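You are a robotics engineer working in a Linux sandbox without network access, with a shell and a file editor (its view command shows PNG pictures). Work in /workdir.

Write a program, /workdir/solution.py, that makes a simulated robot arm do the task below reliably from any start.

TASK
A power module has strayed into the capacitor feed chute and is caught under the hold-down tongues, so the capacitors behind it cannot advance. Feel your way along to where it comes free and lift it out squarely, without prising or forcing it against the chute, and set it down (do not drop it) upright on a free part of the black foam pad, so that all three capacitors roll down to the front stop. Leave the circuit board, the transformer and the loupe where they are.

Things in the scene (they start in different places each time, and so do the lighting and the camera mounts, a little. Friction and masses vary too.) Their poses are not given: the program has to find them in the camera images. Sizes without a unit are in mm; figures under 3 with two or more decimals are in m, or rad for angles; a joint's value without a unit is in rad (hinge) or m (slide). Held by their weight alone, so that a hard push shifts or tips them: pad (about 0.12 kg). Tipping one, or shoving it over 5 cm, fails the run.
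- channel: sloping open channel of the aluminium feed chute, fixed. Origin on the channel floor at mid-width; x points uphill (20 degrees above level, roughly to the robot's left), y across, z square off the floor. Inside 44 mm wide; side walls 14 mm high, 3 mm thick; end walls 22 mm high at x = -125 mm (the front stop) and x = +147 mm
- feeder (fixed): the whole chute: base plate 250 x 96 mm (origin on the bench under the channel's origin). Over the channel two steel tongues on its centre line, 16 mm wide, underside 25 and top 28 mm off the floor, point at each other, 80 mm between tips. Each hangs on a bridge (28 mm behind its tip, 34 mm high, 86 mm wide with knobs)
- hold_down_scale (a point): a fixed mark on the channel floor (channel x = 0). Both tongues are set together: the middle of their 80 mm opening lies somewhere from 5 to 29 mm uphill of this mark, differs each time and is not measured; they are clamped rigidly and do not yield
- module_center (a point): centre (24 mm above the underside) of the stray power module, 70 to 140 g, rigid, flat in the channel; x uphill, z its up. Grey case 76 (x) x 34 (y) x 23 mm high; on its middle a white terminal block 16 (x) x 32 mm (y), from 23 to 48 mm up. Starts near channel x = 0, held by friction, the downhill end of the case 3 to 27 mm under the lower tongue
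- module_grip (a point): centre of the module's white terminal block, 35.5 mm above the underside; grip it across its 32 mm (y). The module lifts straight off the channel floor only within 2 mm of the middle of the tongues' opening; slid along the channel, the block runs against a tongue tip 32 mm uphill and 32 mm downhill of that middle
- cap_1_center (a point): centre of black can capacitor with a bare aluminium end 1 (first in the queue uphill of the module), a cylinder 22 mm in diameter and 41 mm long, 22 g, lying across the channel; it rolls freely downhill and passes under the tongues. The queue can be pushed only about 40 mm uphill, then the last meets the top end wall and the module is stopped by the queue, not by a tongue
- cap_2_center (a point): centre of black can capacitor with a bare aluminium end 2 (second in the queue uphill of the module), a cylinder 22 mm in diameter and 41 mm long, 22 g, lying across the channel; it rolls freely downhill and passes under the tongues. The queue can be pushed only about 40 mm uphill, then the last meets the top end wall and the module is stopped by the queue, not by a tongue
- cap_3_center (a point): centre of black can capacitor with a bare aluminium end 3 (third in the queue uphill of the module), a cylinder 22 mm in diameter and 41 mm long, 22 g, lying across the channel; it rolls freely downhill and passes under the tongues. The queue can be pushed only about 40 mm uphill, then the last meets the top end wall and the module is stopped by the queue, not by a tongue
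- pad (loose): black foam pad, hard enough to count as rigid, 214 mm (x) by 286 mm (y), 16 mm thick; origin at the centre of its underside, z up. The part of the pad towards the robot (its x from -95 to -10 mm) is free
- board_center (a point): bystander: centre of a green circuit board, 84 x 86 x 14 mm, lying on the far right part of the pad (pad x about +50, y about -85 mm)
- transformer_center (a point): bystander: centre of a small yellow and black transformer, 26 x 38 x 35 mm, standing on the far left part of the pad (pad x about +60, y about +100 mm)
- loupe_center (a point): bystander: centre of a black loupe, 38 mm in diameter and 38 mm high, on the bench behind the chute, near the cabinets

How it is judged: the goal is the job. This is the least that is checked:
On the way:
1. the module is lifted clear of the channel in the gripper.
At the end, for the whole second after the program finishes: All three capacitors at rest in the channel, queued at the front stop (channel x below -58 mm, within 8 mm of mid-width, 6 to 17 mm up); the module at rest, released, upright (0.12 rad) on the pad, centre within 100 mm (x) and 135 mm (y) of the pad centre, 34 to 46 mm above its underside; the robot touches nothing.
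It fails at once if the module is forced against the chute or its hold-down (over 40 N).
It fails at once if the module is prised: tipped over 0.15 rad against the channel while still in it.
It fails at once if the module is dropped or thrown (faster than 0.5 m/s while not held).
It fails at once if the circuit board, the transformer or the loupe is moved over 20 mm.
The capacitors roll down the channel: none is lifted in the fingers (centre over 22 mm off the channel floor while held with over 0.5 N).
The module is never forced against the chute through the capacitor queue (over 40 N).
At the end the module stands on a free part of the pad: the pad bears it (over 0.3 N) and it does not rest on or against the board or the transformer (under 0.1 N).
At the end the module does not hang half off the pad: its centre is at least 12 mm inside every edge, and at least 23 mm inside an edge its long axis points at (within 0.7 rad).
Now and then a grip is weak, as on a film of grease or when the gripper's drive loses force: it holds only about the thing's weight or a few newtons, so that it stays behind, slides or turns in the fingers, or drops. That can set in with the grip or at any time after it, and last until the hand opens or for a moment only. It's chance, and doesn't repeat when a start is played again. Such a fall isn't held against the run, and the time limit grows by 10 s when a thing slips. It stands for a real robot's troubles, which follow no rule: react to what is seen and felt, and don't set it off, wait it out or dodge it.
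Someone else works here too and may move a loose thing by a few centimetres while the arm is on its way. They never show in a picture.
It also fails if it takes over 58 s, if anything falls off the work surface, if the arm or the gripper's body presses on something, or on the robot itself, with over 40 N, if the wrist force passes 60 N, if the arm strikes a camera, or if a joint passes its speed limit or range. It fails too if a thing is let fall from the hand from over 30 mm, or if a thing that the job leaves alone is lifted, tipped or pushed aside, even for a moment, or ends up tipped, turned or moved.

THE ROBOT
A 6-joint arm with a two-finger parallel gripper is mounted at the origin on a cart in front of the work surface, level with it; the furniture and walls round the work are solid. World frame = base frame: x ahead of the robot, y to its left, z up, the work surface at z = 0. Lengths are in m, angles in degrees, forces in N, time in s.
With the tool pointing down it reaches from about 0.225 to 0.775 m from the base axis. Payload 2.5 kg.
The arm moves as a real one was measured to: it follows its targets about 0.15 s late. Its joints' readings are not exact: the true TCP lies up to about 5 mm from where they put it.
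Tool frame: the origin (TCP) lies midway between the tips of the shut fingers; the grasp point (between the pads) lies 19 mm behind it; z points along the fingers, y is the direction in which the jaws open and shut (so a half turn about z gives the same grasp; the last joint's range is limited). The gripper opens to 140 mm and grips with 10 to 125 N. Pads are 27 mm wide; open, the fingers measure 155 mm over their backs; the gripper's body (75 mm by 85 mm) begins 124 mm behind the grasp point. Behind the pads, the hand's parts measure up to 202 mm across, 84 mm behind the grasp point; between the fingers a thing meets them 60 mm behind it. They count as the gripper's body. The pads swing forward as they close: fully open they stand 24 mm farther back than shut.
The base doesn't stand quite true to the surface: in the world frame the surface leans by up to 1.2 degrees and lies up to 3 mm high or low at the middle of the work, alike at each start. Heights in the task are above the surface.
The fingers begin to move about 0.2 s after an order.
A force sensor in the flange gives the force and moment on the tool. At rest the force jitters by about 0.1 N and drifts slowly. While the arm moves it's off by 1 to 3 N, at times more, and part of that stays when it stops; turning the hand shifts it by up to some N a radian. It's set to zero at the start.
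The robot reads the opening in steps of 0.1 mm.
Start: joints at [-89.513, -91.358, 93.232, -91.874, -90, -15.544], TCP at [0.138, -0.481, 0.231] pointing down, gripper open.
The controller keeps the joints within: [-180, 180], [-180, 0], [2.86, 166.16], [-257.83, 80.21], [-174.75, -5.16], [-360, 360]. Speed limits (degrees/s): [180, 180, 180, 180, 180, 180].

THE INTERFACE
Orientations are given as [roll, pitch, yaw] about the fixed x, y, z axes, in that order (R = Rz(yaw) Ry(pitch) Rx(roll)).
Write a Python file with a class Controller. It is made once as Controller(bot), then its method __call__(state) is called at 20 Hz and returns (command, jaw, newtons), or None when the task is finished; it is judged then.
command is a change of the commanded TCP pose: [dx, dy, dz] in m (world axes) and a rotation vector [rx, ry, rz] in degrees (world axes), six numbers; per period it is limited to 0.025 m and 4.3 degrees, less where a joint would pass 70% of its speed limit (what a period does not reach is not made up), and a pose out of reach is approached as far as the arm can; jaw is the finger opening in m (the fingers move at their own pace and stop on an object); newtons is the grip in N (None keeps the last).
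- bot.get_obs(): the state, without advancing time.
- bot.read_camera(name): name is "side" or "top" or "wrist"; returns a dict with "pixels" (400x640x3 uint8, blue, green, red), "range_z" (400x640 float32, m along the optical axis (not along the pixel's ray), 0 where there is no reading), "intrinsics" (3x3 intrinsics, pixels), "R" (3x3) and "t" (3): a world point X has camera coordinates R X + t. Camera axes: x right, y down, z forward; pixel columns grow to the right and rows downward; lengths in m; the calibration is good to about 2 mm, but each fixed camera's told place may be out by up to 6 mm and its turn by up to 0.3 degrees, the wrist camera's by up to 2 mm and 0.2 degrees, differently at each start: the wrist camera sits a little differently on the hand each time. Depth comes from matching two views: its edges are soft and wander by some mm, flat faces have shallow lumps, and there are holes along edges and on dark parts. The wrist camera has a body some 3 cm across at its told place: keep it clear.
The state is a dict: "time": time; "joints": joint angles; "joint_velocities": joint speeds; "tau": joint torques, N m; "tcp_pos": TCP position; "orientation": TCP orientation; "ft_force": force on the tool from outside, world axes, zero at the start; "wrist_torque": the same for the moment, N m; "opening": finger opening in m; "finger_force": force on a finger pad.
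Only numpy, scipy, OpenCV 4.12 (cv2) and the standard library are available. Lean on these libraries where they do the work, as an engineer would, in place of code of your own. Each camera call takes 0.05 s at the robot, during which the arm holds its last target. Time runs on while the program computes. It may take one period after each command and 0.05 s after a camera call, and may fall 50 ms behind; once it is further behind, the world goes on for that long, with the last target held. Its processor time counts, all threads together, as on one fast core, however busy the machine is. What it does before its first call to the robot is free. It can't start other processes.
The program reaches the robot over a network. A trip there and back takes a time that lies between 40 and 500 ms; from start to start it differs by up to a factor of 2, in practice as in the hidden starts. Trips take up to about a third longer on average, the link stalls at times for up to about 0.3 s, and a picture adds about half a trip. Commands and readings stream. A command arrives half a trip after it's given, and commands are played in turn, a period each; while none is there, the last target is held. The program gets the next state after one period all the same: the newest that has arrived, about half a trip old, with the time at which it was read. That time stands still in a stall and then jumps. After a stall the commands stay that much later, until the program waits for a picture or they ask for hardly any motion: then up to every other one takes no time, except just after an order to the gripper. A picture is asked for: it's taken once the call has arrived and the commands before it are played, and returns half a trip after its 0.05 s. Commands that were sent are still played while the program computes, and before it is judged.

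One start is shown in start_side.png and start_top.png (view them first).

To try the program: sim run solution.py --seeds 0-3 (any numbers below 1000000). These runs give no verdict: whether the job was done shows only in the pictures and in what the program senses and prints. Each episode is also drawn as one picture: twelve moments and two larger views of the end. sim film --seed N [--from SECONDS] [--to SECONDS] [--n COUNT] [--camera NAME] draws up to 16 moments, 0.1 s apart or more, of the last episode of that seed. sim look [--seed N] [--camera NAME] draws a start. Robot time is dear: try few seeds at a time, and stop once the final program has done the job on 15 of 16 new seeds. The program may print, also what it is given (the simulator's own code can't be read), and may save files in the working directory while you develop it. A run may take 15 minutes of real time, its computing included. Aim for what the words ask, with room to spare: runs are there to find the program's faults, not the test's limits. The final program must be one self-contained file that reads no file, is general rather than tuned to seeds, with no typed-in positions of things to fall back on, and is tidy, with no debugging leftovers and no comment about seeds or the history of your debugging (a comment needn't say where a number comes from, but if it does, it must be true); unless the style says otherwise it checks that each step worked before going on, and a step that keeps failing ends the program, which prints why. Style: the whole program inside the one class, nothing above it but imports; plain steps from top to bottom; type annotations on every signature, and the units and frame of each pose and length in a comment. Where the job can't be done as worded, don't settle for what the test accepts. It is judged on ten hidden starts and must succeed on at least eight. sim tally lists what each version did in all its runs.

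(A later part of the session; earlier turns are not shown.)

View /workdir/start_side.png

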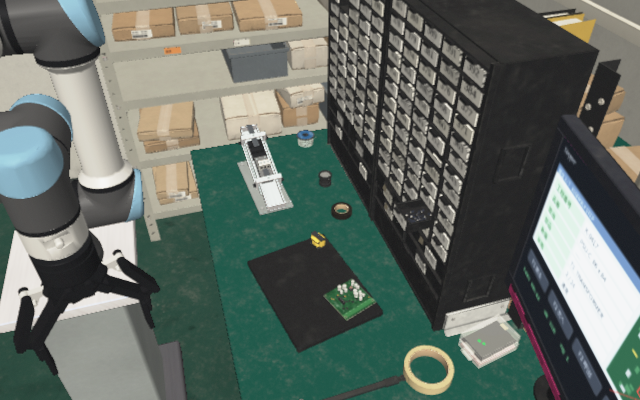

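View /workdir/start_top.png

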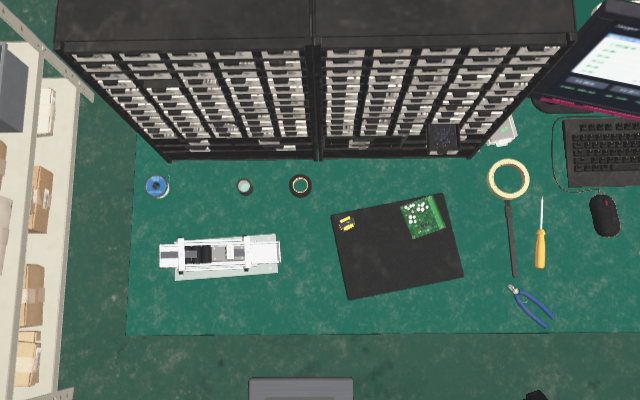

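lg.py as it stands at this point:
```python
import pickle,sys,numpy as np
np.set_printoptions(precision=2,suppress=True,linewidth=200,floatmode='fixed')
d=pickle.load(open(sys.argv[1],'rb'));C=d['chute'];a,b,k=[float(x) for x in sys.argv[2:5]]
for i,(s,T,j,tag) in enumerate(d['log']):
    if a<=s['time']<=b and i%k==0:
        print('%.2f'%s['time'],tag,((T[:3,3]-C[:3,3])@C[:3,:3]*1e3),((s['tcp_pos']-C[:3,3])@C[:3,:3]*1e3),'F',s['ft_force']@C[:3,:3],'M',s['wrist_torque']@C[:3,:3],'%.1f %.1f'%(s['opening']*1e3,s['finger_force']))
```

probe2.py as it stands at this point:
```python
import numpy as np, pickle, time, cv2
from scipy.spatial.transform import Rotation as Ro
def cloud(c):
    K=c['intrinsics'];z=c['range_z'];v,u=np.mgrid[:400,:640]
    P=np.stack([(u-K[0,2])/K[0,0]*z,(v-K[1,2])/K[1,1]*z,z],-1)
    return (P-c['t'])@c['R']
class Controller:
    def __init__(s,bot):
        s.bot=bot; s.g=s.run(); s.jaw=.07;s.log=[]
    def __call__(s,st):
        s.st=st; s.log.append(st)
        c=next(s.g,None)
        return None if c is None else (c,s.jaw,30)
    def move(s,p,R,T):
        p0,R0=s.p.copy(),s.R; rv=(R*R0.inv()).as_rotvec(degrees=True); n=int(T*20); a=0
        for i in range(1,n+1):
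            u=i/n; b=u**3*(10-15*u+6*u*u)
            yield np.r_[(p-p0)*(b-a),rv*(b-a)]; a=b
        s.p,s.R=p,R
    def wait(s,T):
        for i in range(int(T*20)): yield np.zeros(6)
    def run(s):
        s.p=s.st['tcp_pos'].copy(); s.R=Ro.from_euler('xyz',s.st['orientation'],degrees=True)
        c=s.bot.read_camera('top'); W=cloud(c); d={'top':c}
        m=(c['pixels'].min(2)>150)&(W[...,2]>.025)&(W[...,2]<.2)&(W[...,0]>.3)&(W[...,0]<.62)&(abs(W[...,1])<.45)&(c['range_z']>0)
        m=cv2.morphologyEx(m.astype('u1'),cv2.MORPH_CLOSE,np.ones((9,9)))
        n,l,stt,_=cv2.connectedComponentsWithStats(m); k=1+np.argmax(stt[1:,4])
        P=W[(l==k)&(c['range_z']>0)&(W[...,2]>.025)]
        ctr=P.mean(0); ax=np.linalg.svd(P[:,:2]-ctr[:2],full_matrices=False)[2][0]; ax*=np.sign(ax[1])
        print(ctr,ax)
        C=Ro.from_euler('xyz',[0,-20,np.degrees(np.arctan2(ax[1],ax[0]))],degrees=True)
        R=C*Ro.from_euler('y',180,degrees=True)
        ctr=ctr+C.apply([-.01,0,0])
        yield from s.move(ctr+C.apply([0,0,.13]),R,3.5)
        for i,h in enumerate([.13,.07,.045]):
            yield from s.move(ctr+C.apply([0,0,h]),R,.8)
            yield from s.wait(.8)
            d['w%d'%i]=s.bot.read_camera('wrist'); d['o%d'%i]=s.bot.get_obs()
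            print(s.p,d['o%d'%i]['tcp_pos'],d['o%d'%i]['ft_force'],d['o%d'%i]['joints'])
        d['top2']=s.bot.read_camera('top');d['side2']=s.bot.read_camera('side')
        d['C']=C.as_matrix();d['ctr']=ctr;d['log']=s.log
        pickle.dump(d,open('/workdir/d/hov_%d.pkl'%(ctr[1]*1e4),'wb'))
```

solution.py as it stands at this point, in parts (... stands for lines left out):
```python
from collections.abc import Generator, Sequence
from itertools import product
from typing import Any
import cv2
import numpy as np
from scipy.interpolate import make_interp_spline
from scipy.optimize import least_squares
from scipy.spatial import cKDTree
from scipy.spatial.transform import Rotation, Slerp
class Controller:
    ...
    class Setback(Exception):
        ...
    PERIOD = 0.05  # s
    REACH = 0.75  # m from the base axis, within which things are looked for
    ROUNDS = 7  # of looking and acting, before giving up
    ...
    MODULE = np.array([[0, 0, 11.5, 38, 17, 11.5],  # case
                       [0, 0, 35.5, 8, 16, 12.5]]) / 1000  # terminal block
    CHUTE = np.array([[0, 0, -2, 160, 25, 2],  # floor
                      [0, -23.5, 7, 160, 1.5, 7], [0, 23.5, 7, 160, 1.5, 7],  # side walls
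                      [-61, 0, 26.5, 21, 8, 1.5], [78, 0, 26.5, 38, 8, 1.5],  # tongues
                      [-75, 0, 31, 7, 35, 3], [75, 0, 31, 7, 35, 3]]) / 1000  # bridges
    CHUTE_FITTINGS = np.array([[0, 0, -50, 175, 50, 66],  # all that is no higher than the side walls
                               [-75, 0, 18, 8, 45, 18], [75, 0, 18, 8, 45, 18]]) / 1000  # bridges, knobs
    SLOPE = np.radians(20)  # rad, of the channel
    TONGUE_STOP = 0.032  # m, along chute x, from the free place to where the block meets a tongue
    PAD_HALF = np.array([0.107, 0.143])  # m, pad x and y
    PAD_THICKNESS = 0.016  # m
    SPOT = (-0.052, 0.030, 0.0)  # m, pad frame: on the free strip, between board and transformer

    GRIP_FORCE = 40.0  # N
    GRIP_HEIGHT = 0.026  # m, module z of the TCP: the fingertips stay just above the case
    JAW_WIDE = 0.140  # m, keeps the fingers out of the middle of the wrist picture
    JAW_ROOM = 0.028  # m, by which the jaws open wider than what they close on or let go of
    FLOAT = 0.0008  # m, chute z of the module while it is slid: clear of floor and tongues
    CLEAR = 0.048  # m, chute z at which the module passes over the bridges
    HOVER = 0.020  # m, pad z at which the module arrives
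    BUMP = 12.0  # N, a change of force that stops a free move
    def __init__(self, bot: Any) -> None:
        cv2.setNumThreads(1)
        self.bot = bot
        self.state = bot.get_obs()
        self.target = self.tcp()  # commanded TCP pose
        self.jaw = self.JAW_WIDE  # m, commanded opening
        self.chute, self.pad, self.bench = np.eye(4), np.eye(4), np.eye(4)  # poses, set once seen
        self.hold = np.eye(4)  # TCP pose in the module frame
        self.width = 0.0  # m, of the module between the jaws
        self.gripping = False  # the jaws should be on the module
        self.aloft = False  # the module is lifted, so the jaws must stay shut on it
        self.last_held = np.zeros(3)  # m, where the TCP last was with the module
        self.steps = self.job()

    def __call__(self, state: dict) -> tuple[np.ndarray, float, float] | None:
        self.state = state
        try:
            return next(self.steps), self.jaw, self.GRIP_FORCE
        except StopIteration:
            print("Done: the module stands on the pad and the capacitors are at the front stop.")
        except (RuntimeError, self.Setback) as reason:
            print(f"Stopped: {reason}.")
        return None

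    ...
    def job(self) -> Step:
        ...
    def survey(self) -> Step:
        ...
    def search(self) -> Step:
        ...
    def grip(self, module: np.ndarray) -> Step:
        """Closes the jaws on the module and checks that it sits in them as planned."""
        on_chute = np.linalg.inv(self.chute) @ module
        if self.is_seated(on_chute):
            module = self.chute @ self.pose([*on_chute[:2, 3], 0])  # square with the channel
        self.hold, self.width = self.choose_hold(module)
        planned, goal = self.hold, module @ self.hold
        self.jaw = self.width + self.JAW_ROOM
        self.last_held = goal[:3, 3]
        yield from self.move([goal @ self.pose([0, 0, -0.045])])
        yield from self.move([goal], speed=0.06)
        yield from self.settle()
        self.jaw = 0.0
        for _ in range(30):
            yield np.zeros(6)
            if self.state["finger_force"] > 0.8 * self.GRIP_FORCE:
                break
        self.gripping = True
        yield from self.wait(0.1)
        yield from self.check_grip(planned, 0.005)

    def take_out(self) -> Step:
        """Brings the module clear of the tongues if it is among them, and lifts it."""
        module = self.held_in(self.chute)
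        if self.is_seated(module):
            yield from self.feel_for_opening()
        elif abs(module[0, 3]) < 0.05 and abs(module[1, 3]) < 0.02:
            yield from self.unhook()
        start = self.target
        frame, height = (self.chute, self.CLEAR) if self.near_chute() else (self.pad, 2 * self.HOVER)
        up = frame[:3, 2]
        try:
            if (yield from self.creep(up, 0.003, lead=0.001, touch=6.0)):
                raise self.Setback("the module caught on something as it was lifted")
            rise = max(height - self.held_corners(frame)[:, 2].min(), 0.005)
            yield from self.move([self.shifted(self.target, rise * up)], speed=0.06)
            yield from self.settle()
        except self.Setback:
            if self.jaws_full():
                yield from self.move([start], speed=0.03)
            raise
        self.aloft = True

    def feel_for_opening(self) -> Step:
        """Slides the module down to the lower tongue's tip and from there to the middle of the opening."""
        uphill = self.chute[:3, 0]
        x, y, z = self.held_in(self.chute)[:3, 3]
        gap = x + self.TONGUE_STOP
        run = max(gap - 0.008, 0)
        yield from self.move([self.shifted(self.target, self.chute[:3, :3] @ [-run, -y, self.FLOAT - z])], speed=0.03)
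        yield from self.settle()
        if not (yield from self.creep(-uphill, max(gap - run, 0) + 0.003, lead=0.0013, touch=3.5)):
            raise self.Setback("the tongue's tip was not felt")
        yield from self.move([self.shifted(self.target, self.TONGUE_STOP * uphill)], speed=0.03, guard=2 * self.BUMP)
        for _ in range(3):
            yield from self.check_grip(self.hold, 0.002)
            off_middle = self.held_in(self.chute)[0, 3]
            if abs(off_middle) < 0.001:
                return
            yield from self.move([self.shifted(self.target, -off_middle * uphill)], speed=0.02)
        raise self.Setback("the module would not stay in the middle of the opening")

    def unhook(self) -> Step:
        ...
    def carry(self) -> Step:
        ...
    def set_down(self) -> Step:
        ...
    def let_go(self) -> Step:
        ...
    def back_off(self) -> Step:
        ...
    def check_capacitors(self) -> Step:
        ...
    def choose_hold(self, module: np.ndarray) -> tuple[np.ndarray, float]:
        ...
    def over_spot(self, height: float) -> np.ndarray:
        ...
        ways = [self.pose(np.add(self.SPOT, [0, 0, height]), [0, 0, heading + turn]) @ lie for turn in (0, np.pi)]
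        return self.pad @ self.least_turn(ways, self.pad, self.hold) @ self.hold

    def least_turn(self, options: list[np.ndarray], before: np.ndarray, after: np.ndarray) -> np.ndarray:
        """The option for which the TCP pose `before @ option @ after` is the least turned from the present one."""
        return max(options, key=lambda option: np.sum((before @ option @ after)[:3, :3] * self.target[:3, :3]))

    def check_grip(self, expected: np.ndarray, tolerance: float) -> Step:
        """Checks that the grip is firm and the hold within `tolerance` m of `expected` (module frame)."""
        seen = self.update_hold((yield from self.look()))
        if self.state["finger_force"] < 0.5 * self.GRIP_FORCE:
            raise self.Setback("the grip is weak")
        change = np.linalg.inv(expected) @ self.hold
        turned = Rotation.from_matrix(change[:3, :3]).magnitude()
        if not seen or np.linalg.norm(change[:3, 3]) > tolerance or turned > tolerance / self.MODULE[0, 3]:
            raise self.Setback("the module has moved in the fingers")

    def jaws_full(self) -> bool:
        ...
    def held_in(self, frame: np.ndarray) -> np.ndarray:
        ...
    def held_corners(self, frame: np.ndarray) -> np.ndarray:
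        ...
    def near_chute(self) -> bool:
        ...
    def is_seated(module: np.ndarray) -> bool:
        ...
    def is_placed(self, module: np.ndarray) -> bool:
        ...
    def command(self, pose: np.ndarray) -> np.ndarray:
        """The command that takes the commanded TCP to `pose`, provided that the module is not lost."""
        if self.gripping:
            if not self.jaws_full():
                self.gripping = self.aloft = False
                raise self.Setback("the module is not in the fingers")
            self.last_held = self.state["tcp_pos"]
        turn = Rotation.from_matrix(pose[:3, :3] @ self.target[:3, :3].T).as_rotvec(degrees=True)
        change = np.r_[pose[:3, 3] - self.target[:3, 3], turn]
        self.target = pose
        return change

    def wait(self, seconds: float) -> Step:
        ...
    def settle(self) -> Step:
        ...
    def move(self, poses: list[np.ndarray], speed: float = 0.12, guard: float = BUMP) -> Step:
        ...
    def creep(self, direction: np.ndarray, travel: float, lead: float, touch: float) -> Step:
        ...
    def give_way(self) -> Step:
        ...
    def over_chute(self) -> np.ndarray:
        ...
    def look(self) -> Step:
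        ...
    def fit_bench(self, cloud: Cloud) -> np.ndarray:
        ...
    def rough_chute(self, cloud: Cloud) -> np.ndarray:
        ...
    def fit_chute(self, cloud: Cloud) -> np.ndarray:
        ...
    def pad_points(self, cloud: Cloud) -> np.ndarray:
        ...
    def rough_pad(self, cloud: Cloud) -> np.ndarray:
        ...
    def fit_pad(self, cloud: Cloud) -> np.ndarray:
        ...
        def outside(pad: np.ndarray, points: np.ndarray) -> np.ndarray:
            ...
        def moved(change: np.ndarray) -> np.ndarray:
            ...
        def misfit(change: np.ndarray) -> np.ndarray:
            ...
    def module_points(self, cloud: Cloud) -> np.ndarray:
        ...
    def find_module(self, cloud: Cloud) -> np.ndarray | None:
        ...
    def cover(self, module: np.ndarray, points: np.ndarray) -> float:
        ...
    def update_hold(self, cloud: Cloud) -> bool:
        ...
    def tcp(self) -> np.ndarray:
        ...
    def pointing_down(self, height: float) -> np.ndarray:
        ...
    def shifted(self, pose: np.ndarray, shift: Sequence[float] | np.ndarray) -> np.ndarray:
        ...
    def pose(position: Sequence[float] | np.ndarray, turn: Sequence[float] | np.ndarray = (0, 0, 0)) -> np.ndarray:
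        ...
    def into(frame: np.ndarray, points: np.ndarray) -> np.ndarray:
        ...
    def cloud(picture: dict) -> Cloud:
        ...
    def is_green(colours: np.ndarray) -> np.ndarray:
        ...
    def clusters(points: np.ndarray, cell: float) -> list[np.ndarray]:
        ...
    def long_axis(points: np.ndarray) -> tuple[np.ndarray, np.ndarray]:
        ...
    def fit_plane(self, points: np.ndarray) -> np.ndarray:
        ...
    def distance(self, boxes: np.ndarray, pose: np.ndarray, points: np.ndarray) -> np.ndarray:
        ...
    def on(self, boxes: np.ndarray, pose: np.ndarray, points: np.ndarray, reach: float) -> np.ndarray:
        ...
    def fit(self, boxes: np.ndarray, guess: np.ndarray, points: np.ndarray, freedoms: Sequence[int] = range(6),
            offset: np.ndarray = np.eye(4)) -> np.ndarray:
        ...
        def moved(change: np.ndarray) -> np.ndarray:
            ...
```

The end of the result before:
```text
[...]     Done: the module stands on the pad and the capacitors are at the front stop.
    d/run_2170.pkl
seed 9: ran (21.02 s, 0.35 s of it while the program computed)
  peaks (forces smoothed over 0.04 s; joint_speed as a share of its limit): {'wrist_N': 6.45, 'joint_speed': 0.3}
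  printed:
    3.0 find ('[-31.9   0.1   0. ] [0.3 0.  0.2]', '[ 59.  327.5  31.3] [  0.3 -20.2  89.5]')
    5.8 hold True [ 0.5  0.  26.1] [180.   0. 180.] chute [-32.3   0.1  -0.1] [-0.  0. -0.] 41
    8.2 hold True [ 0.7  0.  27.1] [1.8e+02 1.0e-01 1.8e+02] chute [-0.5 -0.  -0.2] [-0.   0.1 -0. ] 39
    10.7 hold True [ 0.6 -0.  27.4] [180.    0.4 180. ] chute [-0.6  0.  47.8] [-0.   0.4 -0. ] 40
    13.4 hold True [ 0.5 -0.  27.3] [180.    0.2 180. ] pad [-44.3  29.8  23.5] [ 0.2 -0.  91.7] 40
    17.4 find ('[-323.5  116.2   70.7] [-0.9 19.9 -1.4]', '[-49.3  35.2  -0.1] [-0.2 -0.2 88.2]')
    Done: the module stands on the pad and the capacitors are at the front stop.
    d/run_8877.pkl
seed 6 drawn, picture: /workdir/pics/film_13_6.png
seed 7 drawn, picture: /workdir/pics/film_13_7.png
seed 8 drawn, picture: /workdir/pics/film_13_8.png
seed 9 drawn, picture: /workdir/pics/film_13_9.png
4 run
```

```bash
cd /workdir; python3 lg.py d/run_8084.pkl 5.3 11 1 | cut -c1-150; python3 lg.py d/run_8877.pkl 5.3 9 2 | cut -c1-150
```

View /workdir/pics/film_13_7.png

```text
5.32 grip [-32.31   0.10  26.00] [-32.31   0.14  26.28] F [-2.25 -0.00  1.16] M [-0.05  0.74 -0.02] 60.0 0.0
5.38 grip [-32.31   0.10  26.00] [-32.31   0.13  26.12] F [-2.22  0.16  1.28] M [-0.04  0.75 -0.01] 60.0 0.0
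5.42 grip [-32.31   0.10  26.00] [-32.31   0.11  26.07] F [-1.87  0.01  0.91] M [-0.04  0.75 -0.01] 60.0 0.0
5.47 grip [-32.31   0.10  26.00] [-32.30   0.11  26.03] F [-1.85 -0.22  0.95] M [-0.04  0.74 -0.01] 60.0 0.0
5.52 grip [-32.31   0.10  26.00] [-32.31   0.11  26.01] F [-1.94 -0.41  1.13] M [-0.03  0.75 -0.01] 60.0 0.0
5.57 grip [-32.31   0.10  26.00] [-32.30   0.11  26.01] F [-1.91 -0.10  0.95] M [-0.03  0.75 -0.02] 60.0 0.0
5.62 grip [-32.31   0.10  26.00] [-32.31   0.11  26.00] F [-1.95 -0.26  1.18] M [-0.04  0.74 -0.01] 50.0 0.0
5.67 grip [-32.31   0.10  26.00] [-32.31   0.11  25.99] F [-1.79 -0.12  0.83] M [-0.04  0.75 -0.01] 35.6 0.0
5.72 grip/wait [-32.31   0.10  26.00] [-32.28  -0.15  26.27] F [-1.63 -0.54  3.61] M [-0.11  0.71 -0.02] 30.0 40.6
5.78 grip/wait [-32.31   0.10  26.00] [-32.28  -0.14  26.25] F [-1.58 -0.55  4.59] M [-0.08  0.81 -0.01] 30.0 40.5
5.83 take_out/feel_for_opening/move [-32.31   0.09  26.10] [-32.29  -0.15  26.25] F [-1.98 -0.32  4.42] M [-0.08  0.79 -0.00] 30.0 40.5
6.05 take_out/feel_for_opening/move [-32.31   0.05  26.35] [-32.29  -0.14  26.24] F [-1.85 -0.70  4.28] M [-0.08  0.79 -0.00] 30.0 40.5
6.09 take_out/feel_for_opening/move [-32.31   0.02  26.59] [-32.29  -0.14  26.25] F [-2.00 -0.59  4.32] M [-0.08  0.80 -0.01] 30.0 40.5
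6.15 take_out/feel_for_opening/move [-32.31  -0.00  26.69] [-32.29  -0.14  26.25] F [-1.70 -0.92  4.14] M [-0.11  0.80  0.00] 30.0 40.5
6.19 take_out/feel_for_opening/creep [-32.52  -0.00  26.69] [-32.30  -0.14  26.27] F [-2.02 -0.79  3.11] M [-0.20  0.81 -0.01] 30.0 40.5
6.22 take_out/feel_for_opening/creep [-32.74  -0.00  26.69] [-32.34  -0.11  26.29] F [-2.11 -0.71  2.24] M [-0.17  0.83 -0.00] 30.0 40.3
6.30 take_out/feel_for_opening/creep [-32.96  -0.00  26.69] [-32.37   0.05  26.33] F [-1.94 -0.11  0.99] M [-0.06  0.84 -0.01] 30.0 40.2
6.35 take_out/feel_for_opening/creep [-33.17  -0.00  26.69] [-32.37   0.06  26.43] F [-2.14 -0.56  0.95] M [-0.05  0.84 -0.01] 30.0 40.2
6.38 take_out/feel_for_opening/creep [-33.39  -0.00  26.69] [-32.38   0.05  26.49] F [-1.72 -0.11  0.63] M [-0.04  0.76 -0.02] 30.0 40.2
6.44 take_out/feel_for_opening/creep [-33.61  -0.00  26.69] [-32.43   0.05  26.56] F [-0.76 -0.01  0.67] M [-0.05  0.49 -0.01] 30.0 40.2
6.50 take_out/feel_for_opening/creep [-33.78  -0.00  26.69] [-32.48   0.05  26.60] F [ 0.10 -0.56  0.62] M [-0.07  0.11 -0.02] 30.0 40.2
6.53 take_out/feel_for_opening/creep [-33.80  -0.00  26.69] [-32.49   0.06  26.60] F [ 0.76 -0.60 -0.09] M [-0.10 -0.07 -0.02] 30.0 40.1
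6.59 take_out/feel_for_opening/creep [-32.38  -0.00  26.69] [-32.57   0.06  26.61] F [ 2.22 -0.55 -0.02] M [-0.11 -0.58 -0.01] 30.0 40.1
6.63 take_out/feel_for_opening/move [-32.25   0.00  26.69] [-32.61   0.07  26.61] F [ 3.60 -0.65  0.49] M [-0.11 -0.89 -0.02] 30.0 40.1
6.68 take_out/feel_for_opening/move [-31.88  -0.00  26.69] [-32.67   0.06  26.62] F [ 4.41 -0.74 -0.03] M [-0.11 -1.26 -0.01] 30.0 40.1
6.74 take_out/feel_for_opening/move [-31.26   0.00  26.69] [-32.69   0.06  26.63] F [ 4.80 -0.94 -0.19] M [-0.11 -1.50 -0.02] 30.0 40.1
6.79 take_out/feel_for_opening/move [-30.40  -0.00  26.69] [-32.55   0.10  26.60] F [ 3.36 -0.69 -0.25] M [-0.11 -0.90 -0.02] 30.0 40.1
6.85 take_out/feel_for_opening/move [-29.32  -0.00  26.69] [-32.42   0.10  26.61] F [ 0.70 -0.72  0.33] M [-0.05 -0.03 -0.01] 30.0 40.1
6.90 take_out/feel_for_opening/move [-28.04  -0.00  26.69] [-32.31   0.09  26.62] F [-1.35 -0.55  0.85] M [-0.02  0.69  0.01] 30.0 40.2
6.94 take_out/feel_for_opening/move [-26.58  -0.00  26.69] [-32.17   0.08  26.62] F [-2.77 -0.76  1.42] M [-0.06  0.99 -0.00] 30.0 40.2
7.00 take_out/feel_for_opening/move [-24.95  -0.00  26.69] [-31.62   0.06  26.63] F [-2.68 -0.46  0.84] M [-0.06  0.98  0.00] 30.0 40.2
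7.04 take_out/feel_for_opening/move [-23.19  -0.00  26.69] [-31.03   0.06  26.63] F [-2.37 -0.46  0.47] M [-0.06  0.97 -0.00] 30.0 40.2
7.09 take_out/feel_for_opening/move [-21.32  -0.00  26.69] [-30.14   0.05  26.63] F [-2.80 -0.73  0.17] M [-0.07  0.98  0.00] 30.0 40.2
7.14 take_out/feel_for_opening/move [-19.38   0.00  26.69] [-29.06   0.05  26.63] F [-2.53 -0.69  0.59] M [-0.06  0.98  0.00] 30.0 40.2
7.20 take_out/feel_for_opening/move [-17.39   0.00  26.69] [-27.55   0.04  26.63] F [-2.41 -0.18  0.60] M [-0.04  0.97  0.00] 30.0 40.2
7.25 take_out/feel_for_opening/move [-15.38  -0.00  26.69] [-26.08   0.03  26.64] F [-2.82 -0.47  0.52] M [-0.05  0.97 -0.00] 30.0 40.2
7.30 take_out/feel_for_opening/move [-13.38   0.00  26.69] [-24.46   0.04  26.63] F [-2.30 -0.90  0.59] M [-0.06  0.97  0.01] 30.0 40.2
7.34 take_out/feel_for_opening/move [-11.44  -0.00  26.69] [-23.00   0.03  26.64] F [-2.62 -0.76  0.34] M [-0.06  0.97 -0.01] 30.0 40.2
7.40 take_out/feel_for_opening/move [-9.57 -0.00 26.69] [-20.86   0.04  26.63] F [-2.34 -0.20  0.12] M [-0.04  0.95 -0.00] 30.0 40.2
7.45 take_out/feel_for_opening/move [-7.81  0.00 26.69] [-18.94   0.03  26.63] F [-2.76 -0.73  0.15] M [-0.06  0.94  0.01] 30.0 40.2
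7.48 take_out/feel_for_opening/move [-6.18  0.00 26.69] [-17.64   0.03  26.64] F [-2.81 -0.43 -0.09] M [-0.04  0.95 -0.01] 30.0 40.2
7.54 take_out/feel_for_opening/move [-4.72 -0.00 26.69] [-15.36   0.03  26.64] F [-3.18 -0.34  0.55] M [-0.05  0.98 -0.02] 30.0 40.2
7.59 take_out/feel_for_opening/move [-3.44 -0.00 26.69] [-13.41   0.03  26.64] F [-2.49 -0.65  0.54] M [-0.05  0.96  0.00] 30.0 40.2
7.65 take_out/feel_for_opening/move [-2.36  0.00 26.69] [-11.20   0.03  26.65] F [-2.41 -1.30 -0.28] M [-0.06  0.95  0.01] 30.0 40.2
7.68 take_out/feel_for_opening/move [-1.50 -0.00 26.69] [-9.99  0.03 26.64] F [-2.40 -0.47  0.22] M [-0.06  0.94 -0.01] 30.0 40.2
7.74 take_out/feel_for_opening/move [-0.88 -0.00 26.69] [-7.99  0.04 26.64] F [-2.52 -0.59 -0.35] M [-0.04  0.93 -0.01] 30.0 40.2
7.79 take_out/feel_for_opening/move [-0.51  0.00 26.69] [-6.41  0.04 26.63] F [-2.32 -0.78  0.26] M [-0.05  0.95 -0.01] 30.0 40.2
7.85 take_out/feel_for_opening/move [-0.38 -0.00 26.69] [-4.77  0.04 26.64] F [-2.42 -0.92 -0.28] M [-0.06  0.93 -0.01] 30.0 40.2
7.89 take_out/feel_for_opening/check_grip/look/settle [-0.38 -0.00 26.69] [-3.74  0.04 26.64] F [-2.49 -0.42  0.51] M [-0.05  0.94 -0.01] 30.0 40.2
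7.94 take_out/feel_for_opening/check_grip/look/settle [-0.38 -0.00 26.69] [-2.71  0.04 26.64] F [-2.58 -0.40  0.21] M [-0.03  0.94 -0.00] 30.0 40.2
8.00 take_out/feel_for_opening/check_grip/look/settle [-0.38 -0.00 26.69] [-1.77  0.04 26.64] F [-2.92 -0.36  0.37] M [-0.04  0.94 -0.01] 30.0 40.2
8.03 take_out/feel_for_opening/check_grip/look/settle [-0.38 -0.00 26.69] [-1.38  0.05 26.64] F [-3.07 -0.94  0.31] M [-0.06  0.93  0.00] 30.0 40.2
8.09 take_out/feel_for_opening/check_grip/look/settle [-0.38 -0.00 26.69] [-0.92  0.04 26.64] F [-3.09 -0.76 -0.28] M [-0.05  0.95 -0.02] 30.0 40.2
8.15 take_out/creep [-0.38 -0.00 26.86] [-0.69  0.05 26.63] F [-3.02 -0.39 -0.38] M [-0.04  0.95 -0.00] 30.0 40.2
8.38 take_out/creep [-0.38  0.00 27.03] [-0.48  0.05 26.63] F [-3.30 -0.93  0.15] M [-0.04  0.97 -0.02] 30.0 40.2
8.43 take_out/creep [-0.38  0.00 27.19] [-0.47  0.05 26.63] F [-3.29 -0.31  0.14] M [-0.06  0.95 -0.00] 30.0 40.4
8.47 take_out/creep [-0.38 -0.00 27.36] [-0.47  0.04 26.64] F [-3.34 -0.88 -0.17] M [-0.05  0.91 -0.02] 30.7 30.0
8.53 take_out/creep [-0.38 -0.00 27.53] [-0.46  0.04 26.69] F [-2.78 -0.49  0.17] M [-0.03  0.90 -0.02] 31.4 12.1
8.57 take_out/creep [-0.38  0.00 27.69] [-0.47  0.02 26.80] F [-3.49 -0.74  0.34] M [-0.06  0.87 -0.01] 31.6 10.1
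8.63 take_out/creep [-0.38 -0.00 27.86] [-0.46  0.02 26.95] F [-3.20 -0.99  0.31] M [-0.06  0.87 -0.01] 31.6 9.8
8.68 take_out/creep [-0.38 -0.00 28.03] [-0.44  0.03 27.09] F [-3.30 -0.48 -0.08] M [-0.05  0.88 -0.02] 31.6 9.8
8.73 take_out/creep [-0.38  0.00 28.19] [-0.44  0.04 27.24] F [-3.28 -0.53  0.21] M [-0.05  0.87 -0.00] 31.6 9.8
8.76 take_out/creep [-0.38 -0.00 28.36] [-0.43  0.05 27.31] F [-3.18 -0.80  0.26] M [-0.05  0.88 -0.01] 31.6 9.8
8.83 take_out/creep [-0.38 -0.00 28.53] [-0.43  0.05 27.54] F [-2.68 -0.44 -0.30] M [-0.04  0.86 -0.01] 31.6 9.8
8.88 take_out/creep [-0.38  0.00 28.69] [-0.44  0.04 27.71] F [-3.19 -0.72 -0.23] M [-0.04  0.87 -0.01] 31.6 9.7
8.93 take_out/creep [-0.38  0.00 28.86] [-0.44  0.04 27.88] F [-2.82 -0.84 -0.13] M [-0.05  0.85 -0.01] 31.6 9.7
8.97 take_out/creep [-0.38 -0.00 29.03] [-0.43  0.04 27.99] F [-2.70 -0.73 -0.44] M [-0.05  0.84 -0.01] 31.6 9.7
9.03 take_out/creep [-0.38 -0.00 29.19] [-0.43  0.04 28.21] F [-2.20 -0.45 -0.03] M [-0.04  0.85 -0.00] 31.6 9.7
9.07 take_out/creep [-0.38  0.00 29.36] [-0.43  0.04 28.35] F [-2.06 -0.60 -0.53] M [-0.05  0.85  0.00] 31.6 9.7
9.13 take_out/creep [-0.38 -0.00 29.53] [-0.44  0.04 28.54] F [-2.33 -0.55 -0.39] M [-0.05  0.84  0.00] 31.6 9.7
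9.18 take_out/creep [-0.38 -0.00 29.69] [-0.43  0.04 28.68] F [-2.55 -0.35 -0.58] M [-0.02  0.84 -0.00] 31.6 9.7
9.22 take_out/creep [-0.38 -0.00 29.69] [-0.44  0.04 28.84] F [-2.19 -0.57 -0.41] M [-0.05  0.85 -0.00] 31.6 9.7
9.28 take_out/creep [-0.38 -0.00 29.69] [-0.43  0.04 29.00] F [-2.64 -0.33 -0.51] M [-0.04  0.85 -0.00] 31.6 9.7
9.33 take_out/move [-0.38 -0.00 30.03] [-0.42  0.04 29.19] F [-2.53 -0.40 -0.85] M [-0.04  0.77 -0.01] 31.6 9.6
9.38 take_out/move [-0.38 -0.00 31.04] [-0.41  0.05 29.32] F [-2.25 -0.06 -0.50] M [-0.04  0.78 -0.00] 31.6 9.6
9.43 take_out/move [-0.38  0.00 32.68] [-0.40  0.03 29.47] F [-2.45  0.09 -0.76] M [-0.04  0.77 -0.01] 31.6 9.6
9.48 take_out/move [-0.38 -0.00 34.91] [-0.39  0.03 29.56] F [-1.98 -0.23 -0.27] M [-0.06  0.75  0.00] 31.6 9.6
9.53 take_out/move [-0.38 -0.00 37.66] [-0.41  0.08 29.67] F [-1.66 -0.05 -0.88] M [-0.04  0.72 -0.01] 31.6 9.6
9.58 take_out/move [-0.38  0.00 40.84] [-0.40  0.10 30.02] F [-1.59 -0.42 -1.03] M [-0.04  0.71 -0.01] 31.6 9.6
9.62 take_out/move [-0.38 -0.00 44.36] [-0.41  0.12 30.62] F [-1.61  0.01 -0.69] M [-0.04  0.72 -0.01] 31.6 9.6
9.68 take_out/move [-0.38 -0.00 48.11] [-0.41  0.14 31.79] F [-1.90 -0.56 -0.23] M [-0.05  0.74 -0.00] 31.6 9.4
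9.73 take_out/move [-0.38  0.00 51.98] [-0.42  0.13 33.83] F [-2.64 -0.17 -1.79] M [-0.07  0.76 -0.02] 29.6 46.4
9.78 take_out/move [-0.38 -0.00 55.85] [-0.36  0.13 36.13] F [-0.94 -0.33 -2.00] M [-0.03  0.42 -0.02] 29.6 45.8
9.83 take_out/move [-0.38 -0.00 59.60] [-0.26  0.13 38.89] F [-0.51 -0.42 -1.40] M [-0.03  0.17 -0.01] 29.6 45.8
9.88 take_out/move [-0.38 -0.00 63.13] [-0.15  0.12 42.04] F [ 0.41 -1.06 -1.40] M [-0.03 -0.10 -0.02] 29.6 45.8
9.93 take_out/move [-0.38 -0.00 66.31] [-0.07  0.10 44.89] F [ 0.65 -0.94 -1.17] M [-0.03 -0.32 -0.02] 29.6 45.8
9.97 take_out/move [-0.38 -0.00 69.05] [ 0.04  0.09 48.50] F [ 1.61 -0.50 -1.95] M [-0.01 -0.56 -0.02] 29.6 45.8
10.03 take_out/move [-0.38 -0.00 71.28] [ 0.15  0.10 52.19] F [ 2.84 -0.45 -1.60] M [-0.01 -0.83 -0.03] 29.6 45.8
10.07 take_out/move [-0.38 -0.00 72.92] [ 0.20  0.06 55.31] F [ 1.47 -0.78 -1.14] M [-0.03 -0.63 -0.01] 29.6 45.8
10.13 take_out/move [-0.38 -0.00 73.93] [-0.34 -0.01 60.10] F [-1.87 -0.66 -1.01] M [-0.04  0.82 -0.01] 29.6 45.9
10.18 take_out/move [-0.38 -0.00 74.27] [-0.39 -0.02 63.40] F [-2.75  0.25 -0.51] M [-0.03  0.83 -0.01] 29.6 45.9
10.22 take_out/settle [-0.38 -0.00 74.27] [-0.40 -0.05 65.90] F [-1.54 -0.24 -1.14] M [-0.04  0.81 -0.00] 29.6 45.9
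10.28 take_out/settle [-0.38 -0.00 74.27] [-0.40 -0.06 68.50] F [-1.78 -0.76 -0.19] M [-0.05  0.80 -0.00] 29.6 45.5
10.32 take_out/settle [-0.38 -0.00 74.27] [-0.40 -0.06 70.58] F [-2.31 -0.51  0.22] M [-0.06  0.84 -0.00] 29.6 45.5
10.38 take_out/settle [-0.38 -0.00 74.27] [-0.40 -0.06 72.30] F [-2.39 -0.06  0.22] M [-0.04  0.82 -0.01] 29.6 45.6
10.43 take_out/settle [-0.38 -0.00 74.27] [-0.40 -0.05 73.19] F [-1.74 -0.54 -0.14] M [-0.03  0.82 -0.00] 29.6 45.8
10.48 take_out/settle [-0.38 -0.00 74.27] [-0.41 -0.03 73.68] F [-1.48 -0.19 -0.29] M [-0.03  0.80 -0.01] 29.6 45.8
10.53 carry/move [-0.38 -0.00 74.68] [-0.41 -0.01 73.90] F [-1.76 -0.43 -0.46] M [-0.03  0.81 -0.00] 29.6 45.8
10.76 carry/move [-0.38 -0.00 75.93] [-0.42  0.04 74.19] F [-1.88 -0.45 -0.40] M [-0.03  0.81 -0.00] 29.6 45.8
10.81 carry/move [-0.38  0.00 78.00] [-0.42  0.04 74.20] F [-1.73 -0.33 -0.49] M [-0.05  0.80  0.00] 29.6 45.8
10.87 carry/move [-1.29 -0.00 79.97] [-0.42  0.04 74.23] F [-1.75 -0.45 -0.49] M [-0.03  0.82  0.00] 29.6 45.8
10.92 carry/move [-4.98 -0.00 79.97] [-0.43  0.11 74.39] F [-1.38 -0.73 -0.86] M [-0.04  0.81  0.00] 29.6 45.8
10.97 carry/move [-9.46 -0.00 79.97] [-0.44  0.11 74.96] F [-1.51 -0.73 -1.14] M [-0.05  0.81 -0.00] 29.6 45.8
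5.38 grip [-31.85   0.07  26.00] [-31.85   0.08  26.08] F [-1.27  0.52 -0.49] M [-0.01  0.70  0.00] 60.0 0.0
5.47 grip [-31.85   0.07  26.00] [-31.86   0.07  26.03] F [-0.89  0.20 -0.78] M [-0.02  0.68 -0.00] 60.0 0.0
5.57 grip [-31.85   0.07  26.00] [-31.86   0.07  26.02] F [-1.28  0.36 -0.58] M [-0.02  0.68  0.01] 60.0 0.0
5.67 grip [-31.85   0.07  26.00] [-31.86   0.07  26.01] F [-0.97  0.41 -0.41] M [-0.02  0.68  0.00] 39.8 0.0
5.78 grip/wait [-31.85   0.07  26.00] [-31.87  -0.15  26.31] F [-0.96 -0.41  3.33] M [-0.01  0.56 -0.01] 30.0 41.0
6.06 take_out/feel_for_opening/move [-31.85   0.03  26.47] [-31.87  -0.11  26.25] F [-1.34  0.12 -1.47] M [-0.03  0.69 -0.01] 31.1 19.3
6.16 take_out/feel_for_opening/move [-31.85   0.00  26.94] [-31.87  -0.01  26.11] F [-1.35 -0.10  0.01] M [-0.10  0.68 -0.02] 31.4 11.0
6.26 take_out/feel_for_opening/settle [-31.85   0.00  26.94] [-31.89   0.08  26.19] F [-1.64 -0.33 -1.59] M [-0.08  0.73 -0.02] 31.4 10.8
6.37 take_out/feel_for_opening/creep [-32.07   0.00  26.94] [-31.86   0.09  26.57] F [-1.83  0.15 -1.69] M [ 0.04  0.70 -0.01] 31.4 10.7
6.47 take_out/feel_for_opening/creep [-32.50   0.00  26.94] [-31.86   0.05  26.79] F [-1.86  0.34 -1.66] M [-0.00  0.72 -0.00] 31.4 10.6
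6.57 take_out/feel_for_opening/creep [-32.93   0.00  26.94] [-31.90   0.05  26.85] F [-0.81  0.30 -1.50] M [ 0.01  0.49 -0.01] 31.4 10.6
6.67 take_out/feel_for_opening/creep [-31.77   0.00  26.94] [-31.98  -0.11  27.04] F [1.83 0.75 1.12] M [ 0.05 -0.30 -0.02] 30.0 39.6
6.76 take_out/feel_for_opening/move [-31.27  -0.00  26.94] [-32.06  -0.12  27.04] F [3.74 0.86 1.65] M [ 0.19 -1.02 -0.03] 30.0 39.6
6.87 take_out/feel_for_opening/move [-29.79  -0.00  26.94] [-31.94  -0.12  27.02] F [2.58 0.76 0.91] M [ 0.07 -0.60 -0.02] 30.0 39.6
6.96 take_out/feel_for_opening/move [-27.43   0.00  26.94] [-31.79  -0.09  27.02] F [-2.18 -0.06 -0.37] M [-0.18  0.77 -0.00] 30.0 39.5
7.07 take_out/feel_for_opening/move [-24.34  -0.00  26.94] [-31.07  -0.03  27.02] F [-2.44  0.37 -0.34] M [-0.03  1.05 -0.00] 30.0 39.5
7.15 take_out/feel_for_opening/move [-20.71   0.00  26.94] [-29.76  -0.02  27.01] F [-3.28  0.45 -0.62] M [-0.02  1.06 -0.00] 30.0 39.5
7.27 take_out/feel_for_opening/move [-16.77  -0.00  26.94] [-27.01  -0.03  27.01] F [-2.57  0.32 -1.41] M [-0.02  1.06 -0.01] 30.0 39.5
7.37 take_out/feel_for_opening/move [-12.77  -0.00  26.94] [-23.91  -0.02  27.01] F [-3.90  0.66 -0.20] M [-0.04  1.02 -0.02] 30.0 39.5
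7.46 take_out/feel_for_opening/move [-8.96  0.00 26.94] [-20.63  -0.02  27.00] F [-2.15  0.23 -0.64] M [-0.02  1.03 -0.01] 30.0 39.5
7.56 take_out/feel_for_opening/move [-5.57  0.00 26.94] [-16.76  -0.02  27.00] F [-2.49  0.55 -0.51] M [-0.02  1.02 -0.02] 30.0 39.5
7.66 take_out/feel_for_opening/move [-2.83 -0.00 26.94] [-12.85  -0.01  26.99] F [-2.62  0.84 -0.54] M [-0.03  1.01 -0.01] 30.0 39.5
7.77 take_out/feel_for_opening/move [-0.89  0.00 26.94] [-8.83 -0.01 26.98] F [-2.06  0.19 -0.76] M [-0.03  1.00 -0.00] 30.0 39.5
7.86 take_out/feel_for_opening/move [ 0.10 -0.00 26.94] [-5.83 -0.01 26.99] F [-2.89  0.31 -1.51] M [-0.02  0.99 -0.00] 30.0 39.5
7.97 take_out/feel_for_opening/check_grip/look/settle [ 0.23  0.00 26.94] [-2.98 -0.01 26.99] F [-2.58  0.23 -0.86] M [-0.03  0.98 -0.01] 30.0 39.4
8.06 take_out/feel_for_opening/check_grip/look/settle [ 0.23  0.00 26.94] [-1.31  0.00 26.98] F [-2.63  0.44 -1.14] M [-0.02  0.98 -0.01] 30.0 39.4
8.17 take_out/feel_for_opening/check_grip/look/settle [ 0.23  0.00 26.94] [-0.31 -0.00 26.98] F [-2.41  0.97 -0.86] M [-0.03  0.98 -0.00] 30.0 39.4
8.44 take_out/creep [ 0.23  0.00 27.28] [ 0.08 -0.00 26.99] F [-2.68  1.12 -1.09] M [-0.04  1.01  0.00] 30.0 39.5
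8.53 take_out/creep [ 0.23  0.00 27.61] [ 0.09  0.00 26.98] F [-2.50  1.07 -1.05] M [-0.04  1.01  0.00] 30.0 39.4
8.64 take_out/creep [ 0.23  0.00 27.94] [ 0.11  0.05 27.06] F [-1.93  0.85 -2.31] M [-0.04  0.95 -0.00] 30.0 39.3
8.73 take_out/creep [ 0.23  0.00 28.22] [ 0.13  0.10 27.26] F [-1.66  0.87 -2.36] M [-0.02  0.96  0.00] 30.0 39.3
8.83 take_out/creep [ 0.23  0.00 28.52] [ 0.15  0.11 27.56] F [-2.04  0.79 -2.57] M [-0.03  0.95 -0.01] 30.0 39.3
8.94 take_out/creep [ 0.23  0.00 28.85] [ 0.14  0.09 27.90] F [-1.92  0.31 -2.68] M [-0.00  0.95 -0.00] 30.0 39.3
```

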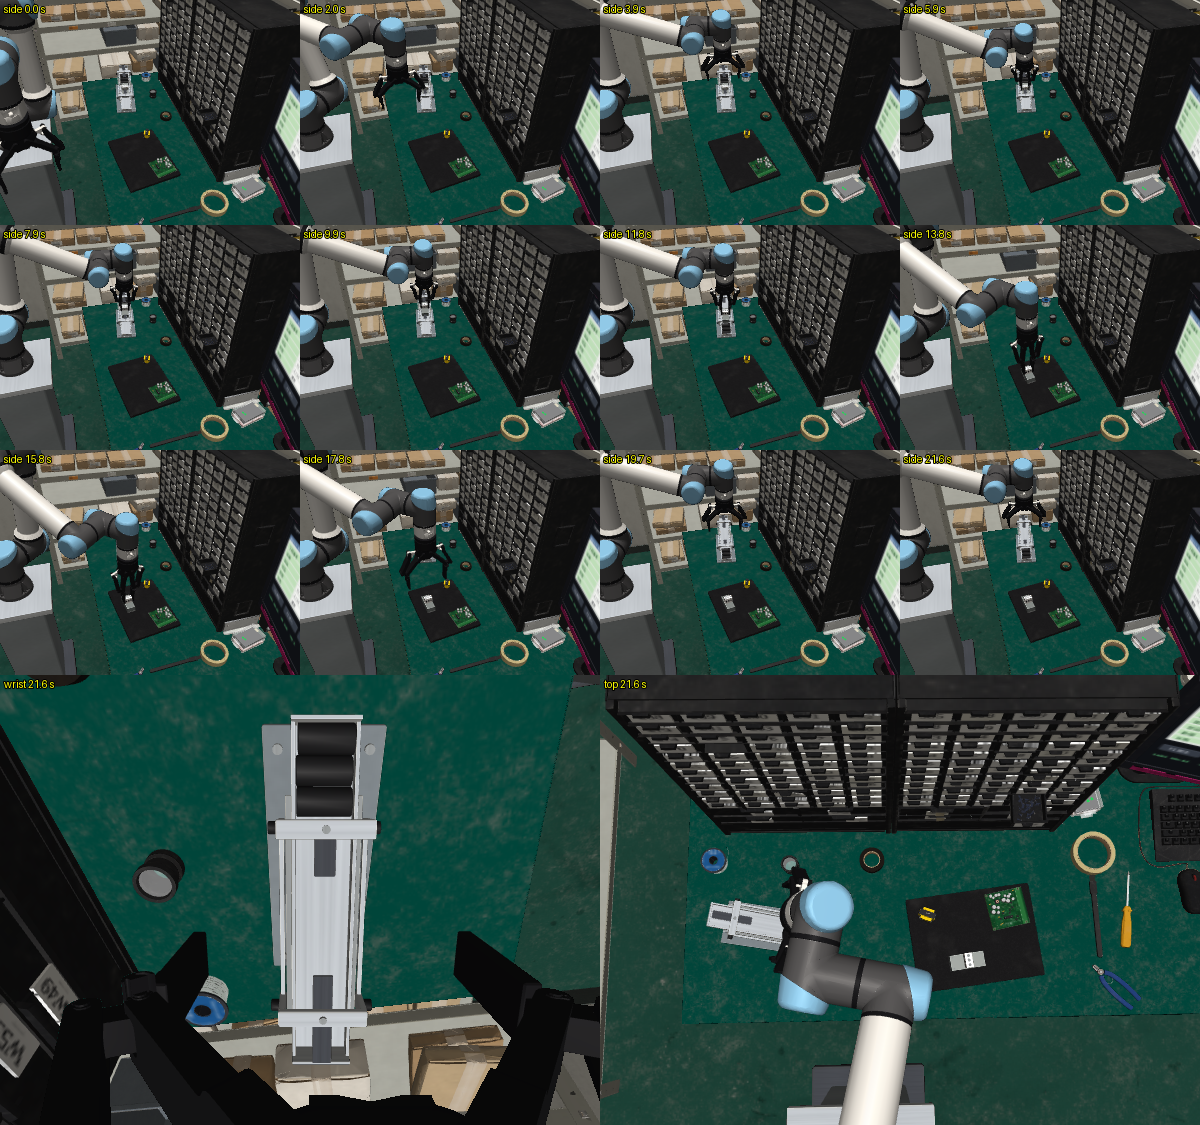

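```bash
cd /workdir; python3 - <<'E'
s=open('solution.py').read()
a=s.index("        try:\n            if (yield from self.creep(up");b=s.index("    def feel_for_opening")
s=s[:a]+'''        try:
            if (yield from self.creep(up, 0.003, lead=0.001, touch=6.0)):
                raise self.Setback("the module caught on something as it was lifted")
            yield from self.check_grip(0.002)
            self.aloft = True
            rise = max(height - self.held_corners(frame)[:, 2].min(), 0.005)
            yield from self.move([self.shifted(self.target, rise * up)], speed=0.06)
            yield from self.settle()
        except self.Setback:
            self.gripping = self.aloft = False
            if self.jaws_full():
                yield from self.move([start], speed=0.03)
            raise

'''+s[b:]
s=s.replace('''        planned, goal = self.hold, module @ self.hold
''','''        goal = module @ self.hold
''').replace("check_grip(planned, 0.005)","check_grip(0.005)").replace("check_grip(self.hold, 0.002)","check_grip(0.002)")
s=s.replace('''    def check_grip(self, expected: np.ndarray, tolerance: float) -> Step:
        """Checks that the grip is firm and the hold within `tolerance` m of `expected` (module frame)."""
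        seen = self.update_hold((yield from self.look()))
        if self.state["finger_force"] < 0.5 * self.GRIP_FORCE:
            raise self.Setback("the grip is weak")
''','''    def check_grip(self, tolerance: float) -> Step:
        """Checks that the module sits in the fingers within `tolerance` m of where it is thought to."""
        expected = self.hold
        seen = self.update_hold((yield from self.look()))
''')
s=s.replace('''provided that the module is not lost."""''','''provided that the grip, if any, holds."""''')
s=s.replace('''            self.last_held = self.state["tcp_pos"]
''','''            self.last_held = self.state["tcp_pos"]
            if self.state["finger_force"] < 0.5 * self.GRIP_FORCE:
                if not self.aloft:
                    self.gripping = False
                    raise self.Setback("the grip is weak")
                self.squeeze = self.RESCUE_FORCE
''')
s=s.replace("self.jaw, self.GRIP_FORCE","self.jaw, self.squeeze")
s=s.replace("        self.jaw = 0.0\n","        self.jaw, self.squeeze = 0.0, self.GRIP_FORCE\n")
s=s.replace("    GRIP_HEIGHT =","    RESCUE_FORCE = 100.0  # N, asked for when the grip weakens on a lifted module\n    GRIP_HEIGHT =")
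s=s.replace("        self.chute, self.pad, self.bench = np","        self.squeeze = self.GRIP_FORCE  # N, commanded grip\n        self.chute, self.pad, self.bench = np")
open('solution.py','w').write(s)
w=open('wrap.txt').read()
w=w.replace("        s.log.append(","        weak = s.gripping and st['finger_force'] < 25\n        if weak != getattr(s, 'weak', False): print('%.2f weak' % st['time'], weak, round(st['finger_force'], 1), names[1:])\n        s.weak = weak\n        s.log.append(")
w=w.replace("_Base = Controller","np.set_printoptions(suppress=True)\n_Base = Controller")
open('wrap.txt','w').write(w)
E
cat solution.py wrap.txt > dbg.py; sim run dbg.py --seeds 10-15
```

```text
seed 10: ran (21.78 s, 0.33 s of it while the program computed)
  peaks (forces smoothed over 0.04 s; joint_speed as a share of its limit): {'wrist_N': 7.03, 'joint_speed': 0.37}
  printed:
    3.1 find ('[-32.7   0.4   0. ] [-0.3  0.1 -1.3]', '[ 78.1 387.3  33. ] [  0.2 -19.8  68.4]')
    6.0 hold True [ 0.2 -0.  25.7] [-180.     0.3 -180. ] chute [-33.    0.4   0.3] [0.  0.3 0. ] 40
    8.5 hold True [ 0.   0.  26.1] [-180.    0. -180.] chute [-0.8  0.   0.4] [0. 0. 0.] 40
    9.7 hold True [ 0.2  0.  26.2] [-180.     0.1 -180. ] chute [-1.   0.   3.3] [0.  0.1 0. ] 40
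    11.1 hold True [ 0.2  0.  26.2] [-180.     0.3 -180. ] chute [-1.   0.  48.1] [0.  0.3 0. ] 41
    14.2 hold True [-0.2  0.  26.2] [-180.     0.1 -180. ] pad [-50.   30.   22.5] [ 0.2 -0.4 90.4] 41
    18.0 find ('[-401.9   -0.3   96.2] [  -7.   -18.8 -158.5]', '[-51.3  31.5  -0. ] [  0.    0.1 -89.6]')
    Done: the module stands on the pad and the capacitors are at the front stop.
    d/run_2305.pkl
seed 11: ran (22.8 s, 0.33 s of it while the program computed)
  peaks (forces smoothed over 0.04 s; joint_speed as a share of its limit): {'wrist_N': 9.28, 'joint_speed': 0.39}
  printed:
    3.0 find ('[-32.4   0.4   0. ] [   0.2   -0.1 -179.6]', '[-54.3 377.8  40.1] [ -0.4  20.1 -98.1]')
    6.0 hold True [-0.1  0.  25.9] [180.    0.4 180. ] chute [-32.5   0.4   0.1] [-0.   0.4  0. ] 40
    8.5 hold True [ 0.1  0.  26.4] [-180.     0.1 -180. ] chute [-0.6 -0.   0.3] [0.  0.1 0. ] 39
    10.0 hold True [ 0.2  0.  26.4] [-180.     0.1 -180. ] chute [-0.8  0.   3.3] [0.  0.1 0. ] 39
    11.5 hold True [ 0.   0.  26.4] [-180.     0.2 -180. ] chute [-0.6 -0.  48.1] [0.  0.2 0. ] 41
    14.4 hold True [-0.1  0.  26.4] [-180.   -0. -180.] pad [-57.7  33.3  21.7] [-0.2  0.  90.5] 41
    18.8 find ('[-371.3  -57.4   81.1] [  -2.5  -20.  -171.7]', '[-52.9  26.7  -0. ] [ -0.1  -0.  -89.9]')
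    Done: the module stands on the pad and the capacitors are at the front stop.
    d/run_2904.pkl
seed 12: ran (22.95 s, 0.33 s of it while the program computed)
  peaks (forces smoothed over 0.04 s; joint_speed as a share of its limit): {'wrist_N': 6.5, 'joint_speed': 0.38}
  printed:
    3.1 find ('[-32.1  -0.4   0. ] [   0.6   -0.  -179.7]', '[-79.7 460.2  38. ] [  0.4  20.1 -92.7]')
    5.9 hold True [ 0.6 -0.  26. ] [-180.     0.3 -180. ] chute [-32.9  -0.4  -0. ] [ 0.   0.3 -0. ] 40
    8.5 hold True [ 0.9  0.  26.4] [180.    0.1 180. ] chute [-1.   0.   0.4] [ 0.   0.1 -0. ] 40
    9.9 hold True [ 0.6  0.  26.5] [180.  -0. 180.] chute [-0.7  0.   3.4] [ 0. -0.  0.] 40
    11.3 hold True [ 0.8  0.  26.6] [180.    0.6 180. ] chute [-1.1  0.  47.9] [0.  0.6 0. ] 41
    14.6 hold True [ 0.3  0.  26.6] [180.    0.5 180. ] pad [-50.8  35.3  21.3] [ 0.2 -0.1 90.9] 41
    18.7 find ('[-452.1  -49.6  111.9] [  -0.2  -20.1 -178.2]', '[-52.9  31.4  -0.1] [ -0.    0.  -89.9]')
    Done: the module stands on the pad and the capacitors are at the front stop.
    d/run_4207.pkl
seed 13: ran (24.32 s, 0.39 s of it while the program computed)
  peaks (forces smoothed over 0.04 s; joint_speed as a share of its limit): {'wrist_N': 9.85, 'joint_speed': 0.37}
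  printed:
    3.3 find ('[-32.4   0.    0.1] [  0.1   0.  179.7]', '[-36.8 409.2  37.5] [ -1.   20.  -88.2]')
    6.3 hold True [ 0.2  0.  25.9] [-180.     0.1 -180. ] chute [-32.6   0.    0.1] [0.  0.1 0. ] 40
    9.1 hold True [ 0.4  0.  26.4] [180.    0.1 180. ] chute [-0.8  0.   0.4] [0.  0.1 0. ] 40
    10.6 hold True [ 0.3  0.  26.5] [180.   0. 180.] chute [-0.7 -0.   3.3] [0. 0. 0.] 40
    12.2 hold True [ 0.1  0.  26.4] [-180.     0.3 -180. ] chute [-0.7 -0.  48. ] [0.  0.3 0. ] 41
    15.4 hold True [ 0.2  0.  26.4] [180.   0. 180.] pad [-43.2  38.3  22.2] [-0.7 -0.4 90.7] 41
    19.9 find ('[-408.8   41.2   93.9] [-1.9 20.1 -2.8]', '[-53.3  30.1  -0. ] [-0.6  0.  90.4]')
    Done: the module stands on the pad and the capacitors are at the front stop.
    d/run_6343.pkl
seed 14: ran (21.59 s, 0.38 s of it while the program computed)
  peaks (forces smoothed over 0.04 s; joint_speed as a share of its limit): {'wrist_N': 7.61, 'joint_speed': 0.29}
  printed:
    3.1 find ('[-32.2  -0.    0. ] [-0.5  0.   0.6]', '[ 54.6 371.6  33.7] [ -0.4 -20.   96.5]')
    5.9 hold True [ 0.3  0.  25.9] [180.    0.1 180. ] chute [-32.5  -0.    0.1] [ 0.   0.1 -0. ] 41
    8.2 hold True [ 0.5  0.  26.3] [180.  -0. 180.] chute [-0.7  0.   0.5] [ 0. -0. -0.] 40
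    9.4 hold True [ 0.3  0.  26.4] [180.    0.1 180. ] chute [-0.7  0.   3.3] [ 0.   0.1 -0. ] 40
    10.8 hold True [ 0.3  0.  26.4] [180.  -0. 180.] chute [-0.5  0.  48.1] [ 0. -0. -0.] 41
    13.7 hold True [ 0.1 -0.  26.4] [180.    0.1 180. ] pad [-51.5  33.1  22.9] [-0.   0.1 90.8] 41
    17.8 find ('[-356.8  141.6   78.5] [-3.  19.9 -7.3]', '[-52.6  34.6  -0.1] [-0.2  0.1 90.5]')
    Done: the module stands on the pad and the capacitors are at the front stop.
    d/run_7608.pkl
seed 15: ran (32.27 s, 0.68 s of it while the program computed)
  peaks (forces smoothed over 0.04 s; joint_speed as a share of its limit): {'wrist_N': 10.71, 'joint_speed': 0.39}
  printed:
    3.2 find ('[-32.2   0.7  -0. ] [  -0.2   -0.1 -179.7]', '[-15.  453.7  35.3] [  -0.5   20.  -104.1]')
    6.2 hold True [ 0.9  0.  25.7] [180.  -0. 180.] chute [-33.    0.7   0.3] [ 0. -0. -0.] 40
    9.1 hold True [ 1.  -0.  26.1] [180.    0.2 180. ] chute [-1.4  0.   0.4] [0.  0.2 0. ] 40
    At 9.6 s the grip is weak; trying again.
    11.4 find ('[-32.5  -1.7  -0. ] [   0.2   -0.1 -179.2]', '[-12.8 452.8  35.2] [   0.1   20.  -103.5]')
    14.1 hold True [ 0.6  0.  25.7] [-180.     0.2 -180. ] chute [-33.1  -1.7   0.3] [ 0.   0.2 -0. ] 40
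    16.9 hold True [ 0.7  0.  26.1] [-180.     0.1 -180. ] chute [-1.1  0.   0.4] [0.  0.1 0. ] 40
    17.6 hold True [ 0.7  0.  26.1] [-180.     0.1 -180. ] chute [-0.   0.   0.5] [0.  0.1 0. ] 40
    19.0 hold True [ 0.7  0.  26.2] [-180.    0. -180.] chute [0.  0.  3.3] [0. 0. 0.] 40
    20.5 hold True [ 0.5 -0.  26.2] [-180.     0.3 -180. ] chute [ 0.1  0.  48.1] [0.  0.3 0. ] 41
    23.8 hold True [ 0.4 -0.  26.2] [-180.     0.2 -180. ] pad [-49.8  31.5  19.9] [-0.1 -0.1 90.5] 41
    28.0 find ('[-439.1  -68.9  112. ] [  -4.7  -19.7 -165.1]', '[-51.8  29.8   0. ] [  0.1  -0.2 -88.4]')
    Done: the module stands on the pad and the capacitors are at the front stop.
    d/run_1738.pkl
seed 10 drawn, picture: /workdir/pics/film_19_10.png
seed 11 drawn, picture: /workdir/pics/film_19_11.png
seed 12 drawn, picture: /workdir/pics/film_19_12.png
seed 13 drawn, picture: /workdir/pics/film_19_13.png
seed 14 drawn, picture: /workdir/pics/film_19_14.png
seed 15 drawn, picture: /workdir/pics/film_19_15.png
6 run
```

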